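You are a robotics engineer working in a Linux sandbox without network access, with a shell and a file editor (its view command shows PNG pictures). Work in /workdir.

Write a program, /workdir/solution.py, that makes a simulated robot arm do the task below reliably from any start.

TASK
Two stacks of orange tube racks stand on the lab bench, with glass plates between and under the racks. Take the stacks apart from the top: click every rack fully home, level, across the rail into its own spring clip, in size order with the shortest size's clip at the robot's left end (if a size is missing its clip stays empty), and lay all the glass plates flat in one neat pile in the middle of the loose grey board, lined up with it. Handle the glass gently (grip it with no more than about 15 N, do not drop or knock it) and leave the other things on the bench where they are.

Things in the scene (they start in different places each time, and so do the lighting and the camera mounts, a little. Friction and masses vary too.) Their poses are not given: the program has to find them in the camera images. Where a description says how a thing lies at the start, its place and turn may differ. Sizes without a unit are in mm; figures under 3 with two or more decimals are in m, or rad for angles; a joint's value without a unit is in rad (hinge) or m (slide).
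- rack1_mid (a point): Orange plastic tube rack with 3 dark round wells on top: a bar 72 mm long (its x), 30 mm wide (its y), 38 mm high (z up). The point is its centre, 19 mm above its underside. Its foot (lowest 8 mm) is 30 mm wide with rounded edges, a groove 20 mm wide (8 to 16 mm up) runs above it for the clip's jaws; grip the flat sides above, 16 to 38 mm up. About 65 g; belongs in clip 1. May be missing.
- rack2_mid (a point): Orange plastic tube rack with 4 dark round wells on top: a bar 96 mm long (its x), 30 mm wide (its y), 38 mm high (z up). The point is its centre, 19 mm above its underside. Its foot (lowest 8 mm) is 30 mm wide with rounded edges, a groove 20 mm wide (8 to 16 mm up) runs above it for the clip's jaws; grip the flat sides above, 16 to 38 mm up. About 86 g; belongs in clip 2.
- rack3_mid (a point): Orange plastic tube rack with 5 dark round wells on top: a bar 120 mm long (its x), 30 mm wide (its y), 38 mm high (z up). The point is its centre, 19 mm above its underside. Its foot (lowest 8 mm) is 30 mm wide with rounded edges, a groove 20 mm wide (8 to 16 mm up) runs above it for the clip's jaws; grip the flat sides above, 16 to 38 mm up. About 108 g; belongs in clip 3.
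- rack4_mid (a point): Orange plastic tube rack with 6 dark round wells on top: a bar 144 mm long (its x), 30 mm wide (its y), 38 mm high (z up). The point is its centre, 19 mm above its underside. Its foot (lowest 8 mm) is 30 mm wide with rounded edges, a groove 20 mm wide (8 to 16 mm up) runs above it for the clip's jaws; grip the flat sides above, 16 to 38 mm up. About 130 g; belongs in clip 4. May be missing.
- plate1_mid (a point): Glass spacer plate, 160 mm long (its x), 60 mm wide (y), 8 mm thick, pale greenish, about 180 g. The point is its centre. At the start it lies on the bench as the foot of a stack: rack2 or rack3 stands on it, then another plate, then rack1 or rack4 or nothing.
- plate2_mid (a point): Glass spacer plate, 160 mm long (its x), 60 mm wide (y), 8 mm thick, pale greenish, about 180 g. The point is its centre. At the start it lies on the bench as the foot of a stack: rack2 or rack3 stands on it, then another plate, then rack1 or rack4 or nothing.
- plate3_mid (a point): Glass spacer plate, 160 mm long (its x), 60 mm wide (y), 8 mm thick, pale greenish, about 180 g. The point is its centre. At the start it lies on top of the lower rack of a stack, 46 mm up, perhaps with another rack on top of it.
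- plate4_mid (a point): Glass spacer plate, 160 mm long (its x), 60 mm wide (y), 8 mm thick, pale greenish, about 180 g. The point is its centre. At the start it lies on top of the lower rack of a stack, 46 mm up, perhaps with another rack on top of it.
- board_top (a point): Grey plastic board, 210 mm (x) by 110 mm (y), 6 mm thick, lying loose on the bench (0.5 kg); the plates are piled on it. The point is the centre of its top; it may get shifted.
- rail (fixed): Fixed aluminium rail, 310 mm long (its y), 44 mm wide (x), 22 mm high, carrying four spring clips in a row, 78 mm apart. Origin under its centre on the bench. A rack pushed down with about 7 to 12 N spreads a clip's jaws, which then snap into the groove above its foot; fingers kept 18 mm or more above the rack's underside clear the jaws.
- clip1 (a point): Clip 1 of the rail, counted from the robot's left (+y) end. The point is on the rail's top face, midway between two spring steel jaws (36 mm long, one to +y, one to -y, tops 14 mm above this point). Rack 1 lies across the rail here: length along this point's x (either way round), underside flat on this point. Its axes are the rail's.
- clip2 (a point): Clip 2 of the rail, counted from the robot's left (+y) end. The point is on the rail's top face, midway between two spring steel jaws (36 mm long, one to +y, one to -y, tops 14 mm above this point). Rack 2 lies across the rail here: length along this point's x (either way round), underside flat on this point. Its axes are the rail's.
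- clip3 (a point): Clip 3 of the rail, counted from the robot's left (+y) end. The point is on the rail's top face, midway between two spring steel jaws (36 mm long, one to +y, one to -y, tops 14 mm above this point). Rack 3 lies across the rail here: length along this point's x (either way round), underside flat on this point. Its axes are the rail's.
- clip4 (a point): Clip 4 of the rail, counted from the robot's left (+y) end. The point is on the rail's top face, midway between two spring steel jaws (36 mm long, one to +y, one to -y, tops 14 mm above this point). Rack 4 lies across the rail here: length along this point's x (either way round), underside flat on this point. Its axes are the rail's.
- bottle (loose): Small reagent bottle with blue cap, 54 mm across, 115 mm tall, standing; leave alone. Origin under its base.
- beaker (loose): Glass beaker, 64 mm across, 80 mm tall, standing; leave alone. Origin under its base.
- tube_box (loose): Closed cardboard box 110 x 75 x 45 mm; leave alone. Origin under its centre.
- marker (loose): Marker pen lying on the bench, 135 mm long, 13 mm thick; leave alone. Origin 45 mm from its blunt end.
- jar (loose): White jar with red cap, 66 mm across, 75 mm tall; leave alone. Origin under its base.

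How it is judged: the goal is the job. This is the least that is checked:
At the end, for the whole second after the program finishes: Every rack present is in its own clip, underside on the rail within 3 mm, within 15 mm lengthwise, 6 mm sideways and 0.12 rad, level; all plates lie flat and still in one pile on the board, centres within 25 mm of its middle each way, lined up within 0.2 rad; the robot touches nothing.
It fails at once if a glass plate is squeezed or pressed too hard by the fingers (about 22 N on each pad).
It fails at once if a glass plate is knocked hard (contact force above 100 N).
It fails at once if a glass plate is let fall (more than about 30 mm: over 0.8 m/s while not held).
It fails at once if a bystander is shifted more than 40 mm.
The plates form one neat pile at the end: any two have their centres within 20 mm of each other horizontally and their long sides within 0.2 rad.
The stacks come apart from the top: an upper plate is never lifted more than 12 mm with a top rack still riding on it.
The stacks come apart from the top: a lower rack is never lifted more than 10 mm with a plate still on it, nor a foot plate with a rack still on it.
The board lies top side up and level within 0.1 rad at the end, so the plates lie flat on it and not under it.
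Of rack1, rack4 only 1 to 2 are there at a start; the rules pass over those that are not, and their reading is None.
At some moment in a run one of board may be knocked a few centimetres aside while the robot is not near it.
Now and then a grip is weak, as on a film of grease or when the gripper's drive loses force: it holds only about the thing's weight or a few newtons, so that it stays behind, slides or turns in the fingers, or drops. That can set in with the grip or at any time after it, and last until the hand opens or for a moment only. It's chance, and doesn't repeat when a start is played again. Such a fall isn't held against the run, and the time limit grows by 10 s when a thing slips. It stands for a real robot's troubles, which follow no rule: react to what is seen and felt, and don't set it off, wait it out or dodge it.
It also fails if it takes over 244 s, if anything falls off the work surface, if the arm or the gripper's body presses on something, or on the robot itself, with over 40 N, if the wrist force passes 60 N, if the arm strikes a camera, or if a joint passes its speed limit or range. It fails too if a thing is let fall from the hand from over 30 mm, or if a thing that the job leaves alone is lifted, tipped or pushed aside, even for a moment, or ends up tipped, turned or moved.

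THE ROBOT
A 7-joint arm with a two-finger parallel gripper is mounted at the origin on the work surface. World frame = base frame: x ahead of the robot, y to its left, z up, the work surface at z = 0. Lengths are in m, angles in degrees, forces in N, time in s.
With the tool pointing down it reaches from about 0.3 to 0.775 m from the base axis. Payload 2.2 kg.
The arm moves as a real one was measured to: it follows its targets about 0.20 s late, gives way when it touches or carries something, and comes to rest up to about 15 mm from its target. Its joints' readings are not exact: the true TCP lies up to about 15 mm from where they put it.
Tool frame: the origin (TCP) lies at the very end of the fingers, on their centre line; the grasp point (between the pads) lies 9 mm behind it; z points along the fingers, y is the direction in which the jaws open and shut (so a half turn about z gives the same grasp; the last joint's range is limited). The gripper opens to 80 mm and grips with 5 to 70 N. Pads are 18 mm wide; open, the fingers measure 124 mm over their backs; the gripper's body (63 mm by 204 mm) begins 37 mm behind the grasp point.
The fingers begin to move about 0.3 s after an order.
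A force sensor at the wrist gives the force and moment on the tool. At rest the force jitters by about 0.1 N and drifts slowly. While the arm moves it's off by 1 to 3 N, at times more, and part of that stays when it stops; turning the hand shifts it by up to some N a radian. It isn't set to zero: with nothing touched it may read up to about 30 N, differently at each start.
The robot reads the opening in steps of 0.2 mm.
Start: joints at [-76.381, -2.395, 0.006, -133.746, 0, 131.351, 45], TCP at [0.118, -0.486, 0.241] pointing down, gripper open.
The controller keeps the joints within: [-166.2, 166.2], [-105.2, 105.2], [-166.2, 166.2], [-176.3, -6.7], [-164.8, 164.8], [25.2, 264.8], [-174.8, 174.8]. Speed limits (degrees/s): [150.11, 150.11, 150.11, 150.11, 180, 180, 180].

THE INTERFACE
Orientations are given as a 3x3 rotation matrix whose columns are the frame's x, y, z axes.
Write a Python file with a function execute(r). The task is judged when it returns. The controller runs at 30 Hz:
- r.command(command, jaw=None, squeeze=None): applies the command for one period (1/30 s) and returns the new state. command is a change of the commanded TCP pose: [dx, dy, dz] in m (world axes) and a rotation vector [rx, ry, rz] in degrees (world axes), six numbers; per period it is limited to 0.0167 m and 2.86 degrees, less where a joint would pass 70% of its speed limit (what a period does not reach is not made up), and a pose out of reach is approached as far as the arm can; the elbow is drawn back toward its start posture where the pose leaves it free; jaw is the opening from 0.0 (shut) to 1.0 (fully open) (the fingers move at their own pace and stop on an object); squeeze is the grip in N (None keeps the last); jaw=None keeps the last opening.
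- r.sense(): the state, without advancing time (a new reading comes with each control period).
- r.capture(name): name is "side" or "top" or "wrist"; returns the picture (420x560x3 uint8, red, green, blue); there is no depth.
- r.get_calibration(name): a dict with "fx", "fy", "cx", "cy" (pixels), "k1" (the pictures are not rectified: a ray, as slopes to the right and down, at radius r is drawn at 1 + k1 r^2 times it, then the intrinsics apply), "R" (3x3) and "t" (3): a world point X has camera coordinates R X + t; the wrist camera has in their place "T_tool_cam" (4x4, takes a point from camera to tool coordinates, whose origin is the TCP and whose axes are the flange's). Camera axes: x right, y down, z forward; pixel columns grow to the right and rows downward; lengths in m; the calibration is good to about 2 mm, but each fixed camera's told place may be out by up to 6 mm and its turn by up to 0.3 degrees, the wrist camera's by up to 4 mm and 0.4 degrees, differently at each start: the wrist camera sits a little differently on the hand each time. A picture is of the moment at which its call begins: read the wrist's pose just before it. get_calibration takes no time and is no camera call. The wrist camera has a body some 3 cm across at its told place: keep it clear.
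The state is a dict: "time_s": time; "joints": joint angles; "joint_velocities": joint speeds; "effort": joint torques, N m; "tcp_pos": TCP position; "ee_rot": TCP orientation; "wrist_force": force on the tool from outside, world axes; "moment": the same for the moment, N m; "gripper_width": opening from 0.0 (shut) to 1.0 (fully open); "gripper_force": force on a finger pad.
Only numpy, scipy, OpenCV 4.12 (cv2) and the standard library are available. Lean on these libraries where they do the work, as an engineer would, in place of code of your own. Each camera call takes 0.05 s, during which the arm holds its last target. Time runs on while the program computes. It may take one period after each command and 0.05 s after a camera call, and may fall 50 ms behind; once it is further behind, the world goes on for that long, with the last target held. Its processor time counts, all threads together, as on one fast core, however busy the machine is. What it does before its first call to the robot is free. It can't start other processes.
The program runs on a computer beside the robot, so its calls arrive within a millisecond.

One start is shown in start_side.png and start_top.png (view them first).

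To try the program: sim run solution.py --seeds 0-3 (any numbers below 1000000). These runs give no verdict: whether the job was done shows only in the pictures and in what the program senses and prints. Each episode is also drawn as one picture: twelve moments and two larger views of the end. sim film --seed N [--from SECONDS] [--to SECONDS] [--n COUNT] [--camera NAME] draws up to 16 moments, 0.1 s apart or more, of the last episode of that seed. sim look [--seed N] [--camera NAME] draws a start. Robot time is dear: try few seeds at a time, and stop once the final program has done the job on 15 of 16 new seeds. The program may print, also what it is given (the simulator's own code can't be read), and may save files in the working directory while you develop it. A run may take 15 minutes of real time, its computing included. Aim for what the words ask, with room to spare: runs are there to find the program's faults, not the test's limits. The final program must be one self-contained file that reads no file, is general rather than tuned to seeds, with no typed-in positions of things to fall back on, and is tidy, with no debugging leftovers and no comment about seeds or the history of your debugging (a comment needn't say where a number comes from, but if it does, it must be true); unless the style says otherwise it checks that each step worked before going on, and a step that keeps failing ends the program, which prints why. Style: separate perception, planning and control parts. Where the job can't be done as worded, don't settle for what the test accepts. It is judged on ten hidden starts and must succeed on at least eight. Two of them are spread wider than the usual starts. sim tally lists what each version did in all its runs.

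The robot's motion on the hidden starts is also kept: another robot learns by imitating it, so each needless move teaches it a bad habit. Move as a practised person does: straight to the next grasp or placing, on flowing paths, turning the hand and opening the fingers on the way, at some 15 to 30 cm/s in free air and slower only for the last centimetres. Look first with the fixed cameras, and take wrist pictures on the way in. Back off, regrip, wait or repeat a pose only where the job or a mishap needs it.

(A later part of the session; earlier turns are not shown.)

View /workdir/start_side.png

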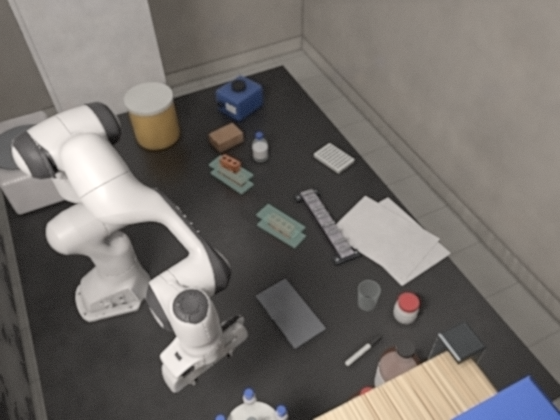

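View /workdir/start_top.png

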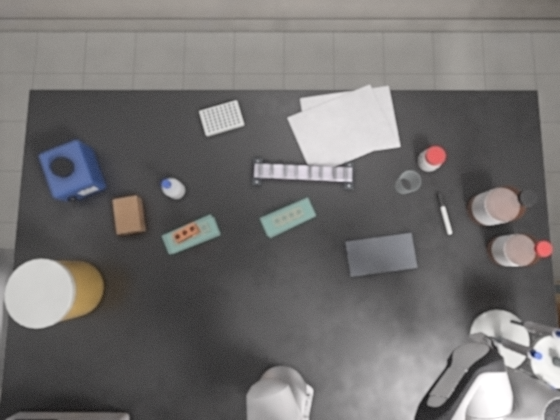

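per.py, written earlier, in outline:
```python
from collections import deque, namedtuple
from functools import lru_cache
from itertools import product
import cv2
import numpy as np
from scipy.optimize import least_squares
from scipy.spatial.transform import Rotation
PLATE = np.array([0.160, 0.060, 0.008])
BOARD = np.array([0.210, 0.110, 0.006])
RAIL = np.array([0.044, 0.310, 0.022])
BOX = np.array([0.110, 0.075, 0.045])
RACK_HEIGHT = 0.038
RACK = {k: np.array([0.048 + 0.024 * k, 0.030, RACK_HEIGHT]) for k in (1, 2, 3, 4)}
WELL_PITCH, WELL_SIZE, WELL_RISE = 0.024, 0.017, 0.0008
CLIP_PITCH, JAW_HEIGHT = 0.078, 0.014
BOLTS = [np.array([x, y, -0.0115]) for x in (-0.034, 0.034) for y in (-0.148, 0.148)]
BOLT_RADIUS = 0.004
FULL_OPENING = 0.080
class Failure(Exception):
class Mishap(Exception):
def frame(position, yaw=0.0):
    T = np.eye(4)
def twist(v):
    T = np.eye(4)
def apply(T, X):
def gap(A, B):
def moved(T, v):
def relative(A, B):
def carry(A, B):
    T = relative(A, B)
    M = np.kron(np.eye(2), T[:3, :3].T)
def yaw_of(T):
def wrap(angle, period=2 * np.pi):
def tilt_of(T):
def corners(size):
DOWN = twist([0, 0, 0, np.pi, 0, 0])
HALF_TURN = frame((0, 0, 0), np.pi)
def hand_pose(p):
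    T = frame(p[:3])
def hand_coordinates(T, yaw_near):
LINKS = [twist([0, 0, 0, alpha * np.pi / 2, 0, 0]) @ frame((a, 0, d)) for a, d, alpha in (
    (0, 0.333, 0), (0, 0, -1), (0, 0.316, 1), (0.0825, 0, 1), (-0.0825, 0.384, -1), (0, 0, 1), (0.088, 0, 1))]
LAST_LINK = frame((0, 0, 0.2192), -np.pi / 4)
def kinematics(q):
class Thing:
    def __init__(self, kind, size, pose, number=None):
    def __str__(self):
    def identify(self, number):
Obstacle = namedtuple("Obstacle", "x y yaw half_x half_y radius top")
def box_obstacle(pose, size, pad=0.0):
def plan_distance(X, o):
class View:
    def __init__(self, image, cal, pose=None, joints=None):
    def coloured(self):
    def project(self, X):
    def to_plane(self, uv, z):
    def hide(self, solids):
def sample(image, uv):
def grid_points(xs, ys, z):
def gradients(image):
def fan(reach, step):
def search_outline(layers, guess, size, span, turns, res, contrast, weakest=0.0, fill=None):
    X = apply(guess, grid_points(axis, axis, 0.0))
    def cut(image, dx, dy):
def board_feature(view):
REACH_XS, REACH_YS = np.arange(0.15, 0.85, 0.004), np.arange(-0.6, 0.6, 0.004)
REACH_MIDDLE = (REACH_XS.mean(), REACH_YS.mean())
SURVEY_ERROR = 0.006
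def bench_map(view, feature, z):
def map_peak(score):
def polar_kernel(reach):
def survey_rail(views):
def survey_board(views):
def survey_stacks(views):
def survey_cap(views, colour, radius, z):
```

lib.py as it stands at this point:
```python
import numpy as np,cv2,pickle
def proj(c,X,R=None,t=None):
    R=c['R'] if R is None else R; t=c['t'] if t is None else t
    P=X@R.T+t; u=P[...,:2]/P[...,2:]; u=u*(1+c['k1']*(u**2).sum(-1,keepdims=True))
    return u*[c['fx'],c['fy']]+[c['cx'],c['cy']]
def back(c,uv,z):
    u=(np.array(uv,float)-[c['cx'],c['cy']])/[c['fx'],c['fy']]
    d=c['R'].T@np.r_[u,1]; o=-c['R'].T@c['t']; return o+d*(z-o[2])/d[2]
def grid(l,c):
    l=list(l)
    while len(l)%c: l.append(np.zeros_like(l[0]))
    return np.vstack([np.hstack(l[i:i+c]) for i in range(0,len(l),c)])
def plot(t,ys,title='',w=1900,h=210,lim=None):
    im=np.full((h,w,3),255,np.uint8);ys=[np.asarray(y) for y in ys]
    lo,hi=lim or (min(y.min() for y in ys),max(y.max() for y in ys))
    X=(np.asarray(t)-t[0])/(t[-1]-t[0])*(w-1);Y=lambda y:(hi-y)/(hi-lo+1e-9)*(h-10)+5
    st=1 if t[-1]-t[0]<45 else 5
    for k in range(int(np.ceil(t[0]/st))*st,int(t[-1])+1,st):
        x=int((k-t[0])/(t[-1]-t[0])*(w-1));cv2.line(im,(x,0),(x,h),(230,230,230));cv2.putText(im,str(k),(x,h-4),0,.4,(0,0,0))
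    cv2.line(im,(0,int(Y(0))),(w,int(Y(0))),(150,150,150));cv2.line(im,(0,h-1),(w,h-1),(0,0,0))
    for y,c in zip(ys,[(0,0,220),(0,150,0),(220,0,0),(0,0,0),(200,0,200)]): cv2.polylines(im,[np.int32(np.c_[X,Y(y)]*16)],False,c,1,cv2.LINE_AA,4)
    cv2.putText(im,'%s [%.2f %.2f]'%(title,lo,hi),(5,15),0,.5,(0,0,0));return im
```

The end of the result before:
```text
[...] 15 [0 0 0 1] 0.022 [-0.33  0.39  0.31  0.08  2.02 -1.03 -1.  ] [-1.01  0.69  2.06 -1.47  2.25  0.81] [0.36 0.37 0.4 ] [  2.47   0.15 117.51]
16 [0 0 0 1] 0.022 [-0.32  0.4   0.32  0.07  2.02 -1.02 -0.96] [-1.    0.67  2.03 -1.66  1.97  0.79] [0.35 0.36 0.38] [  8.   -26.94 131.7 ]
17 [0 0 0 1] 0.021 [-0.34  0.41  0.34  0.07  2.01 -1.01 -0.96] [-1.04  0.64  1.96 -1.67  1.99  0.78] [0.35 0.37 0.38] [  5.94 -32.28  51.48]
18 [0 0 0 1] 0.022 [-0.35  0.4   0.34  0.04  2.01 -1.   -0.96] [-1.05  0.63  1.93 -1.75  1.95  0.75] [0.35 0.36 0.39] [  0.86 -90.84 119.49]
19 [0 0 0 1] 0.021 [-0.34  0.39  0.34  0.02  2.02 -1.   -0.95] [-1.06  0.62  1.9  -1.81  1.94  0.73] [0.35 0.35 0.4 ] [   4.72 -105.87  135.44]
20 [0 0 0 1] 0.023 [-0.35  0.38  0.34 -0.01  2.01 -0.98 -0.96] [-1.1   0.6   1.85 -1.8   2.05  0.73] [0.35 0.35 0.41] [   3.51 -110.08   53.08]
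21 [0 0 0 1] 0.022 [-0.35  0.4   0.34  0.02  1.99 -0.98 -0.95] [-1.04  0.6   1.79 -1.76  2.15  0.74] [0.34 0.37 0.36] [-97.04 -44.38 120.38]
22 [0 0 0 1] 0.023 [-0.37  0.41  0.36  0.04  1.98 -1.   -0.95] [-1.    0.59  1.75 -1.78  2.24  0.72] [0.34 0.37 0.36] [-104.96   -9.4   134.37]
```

```bash
cd /workdir; cat > t9.py <<'E'
from per import *
import pickle
from lib import grid
np.set_printoptions(suppress=True,linewidth=200,precision=4)
S=pickle.load(open('data/survey.pkl','rb'))
log,pics,cal=pickle.load(open('data/ex2.pkl','rb'));rail,board,st,by=S[3];tr=Tracker(cal['wrist']);out=[]
for i in (1,2,3):
    s,im=pics[i];v=tr.view(im,np.radians(s['joints']))
    orange = -v.blue / (2 * v.grey + 20)
    level = cv2.dilate(cv2.blur(orange, (5, 5)), np.ones((31, 31), np.uint8))
    mask = ((orange > 0.55 * level) & (level > 0.2)).astype(np.uint8)
    out+=[np.clip(orange*400,0,255).astype(np.uint8),mask*255];c,z=find_wells(v,.093);print(c,z,well_rows(c,z),[k[-1].pose[:3,3] for k in st])
d=pickle.load(open('data/s31.pkl','rb'));v=View(d['top'],d['ctop']);im=v.grey.astype(np.uint8)
cv2.polylines(im,[v.project(apply(S[31][1].pose,corners(BOARD)[:4])).round().astype(np.int32)],True,255)
cv2.imwrite('pics/a.png',grid(out+[im,v.grey.astype(np.uint8)],4))
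E
python3 t9.py
```

View /workdir/pics/a.png

```text
[[ 0.4077 -0.2929  0.093 ]
 [ 0.4326 -0.291   0.093 ]
 [ 0.4575 -0.2892  0.093 ]
 [ 0.4822 -0.2874  0.093 ]
 [ 0.5068 -0.2855  0.093 ]
 [ 0.5316 -0.2837  0.093 ]] [0.0135 0.0136 0.0147 0.0148 0.0149 0.015 ] [array([[ 0.4575, -0.2892,  0.093 ],
       [ 0.4822, -0.2874,  0.093 ],
       [ 0.5068, -0.2855,  0.093 ],
       [ 0.5316, -0.2837,  0.093 ]])] [array([0.4772, 0.022 , 0.092 ]), array([ 0.4725, -0.2766,  0.092 ])]
[[ 0.4066 -0.2909  0.093 ]
 [ 0.4314 -0.2887  0.093 ]
 [ 0.4567 -0.2869  0.093 ]
 [ 0.4819 -0.2849  0.093 ]
 [ 0.507  -0.2829  0.093 ]
 [ 0.5322 -0.281   0.093 ]] [0.0149 0.0151 0.0153 0.0154 0.0155 0.0159] [array([[ 0.4066, -0.2909,  0.093 ],
       [ 0.4314, -0.2887,  0.093 ],
       [ 0.4567, -0.2869,  0.093 ],
       [ 0.4819, -0.2849,  0.093 ],
       [ 0.507 , -0.2829,  0.093 ],
       [ 0.5322, -0.281 ,  0.093 ]])] [array([0.4772, 0.022 , 0.092 ]), array([ 0.4725, -0.2766,  0.092 ])]
[[ 0.4354 -0.3051  0.093 ]
 [ 0.4604  0.0033  0.093 ]] [0.0133 0.0161] [] [array([0.4772, 0.022 , 0.092 ]), array([ 0.4725, -0.2766,  0.092 ])]
```

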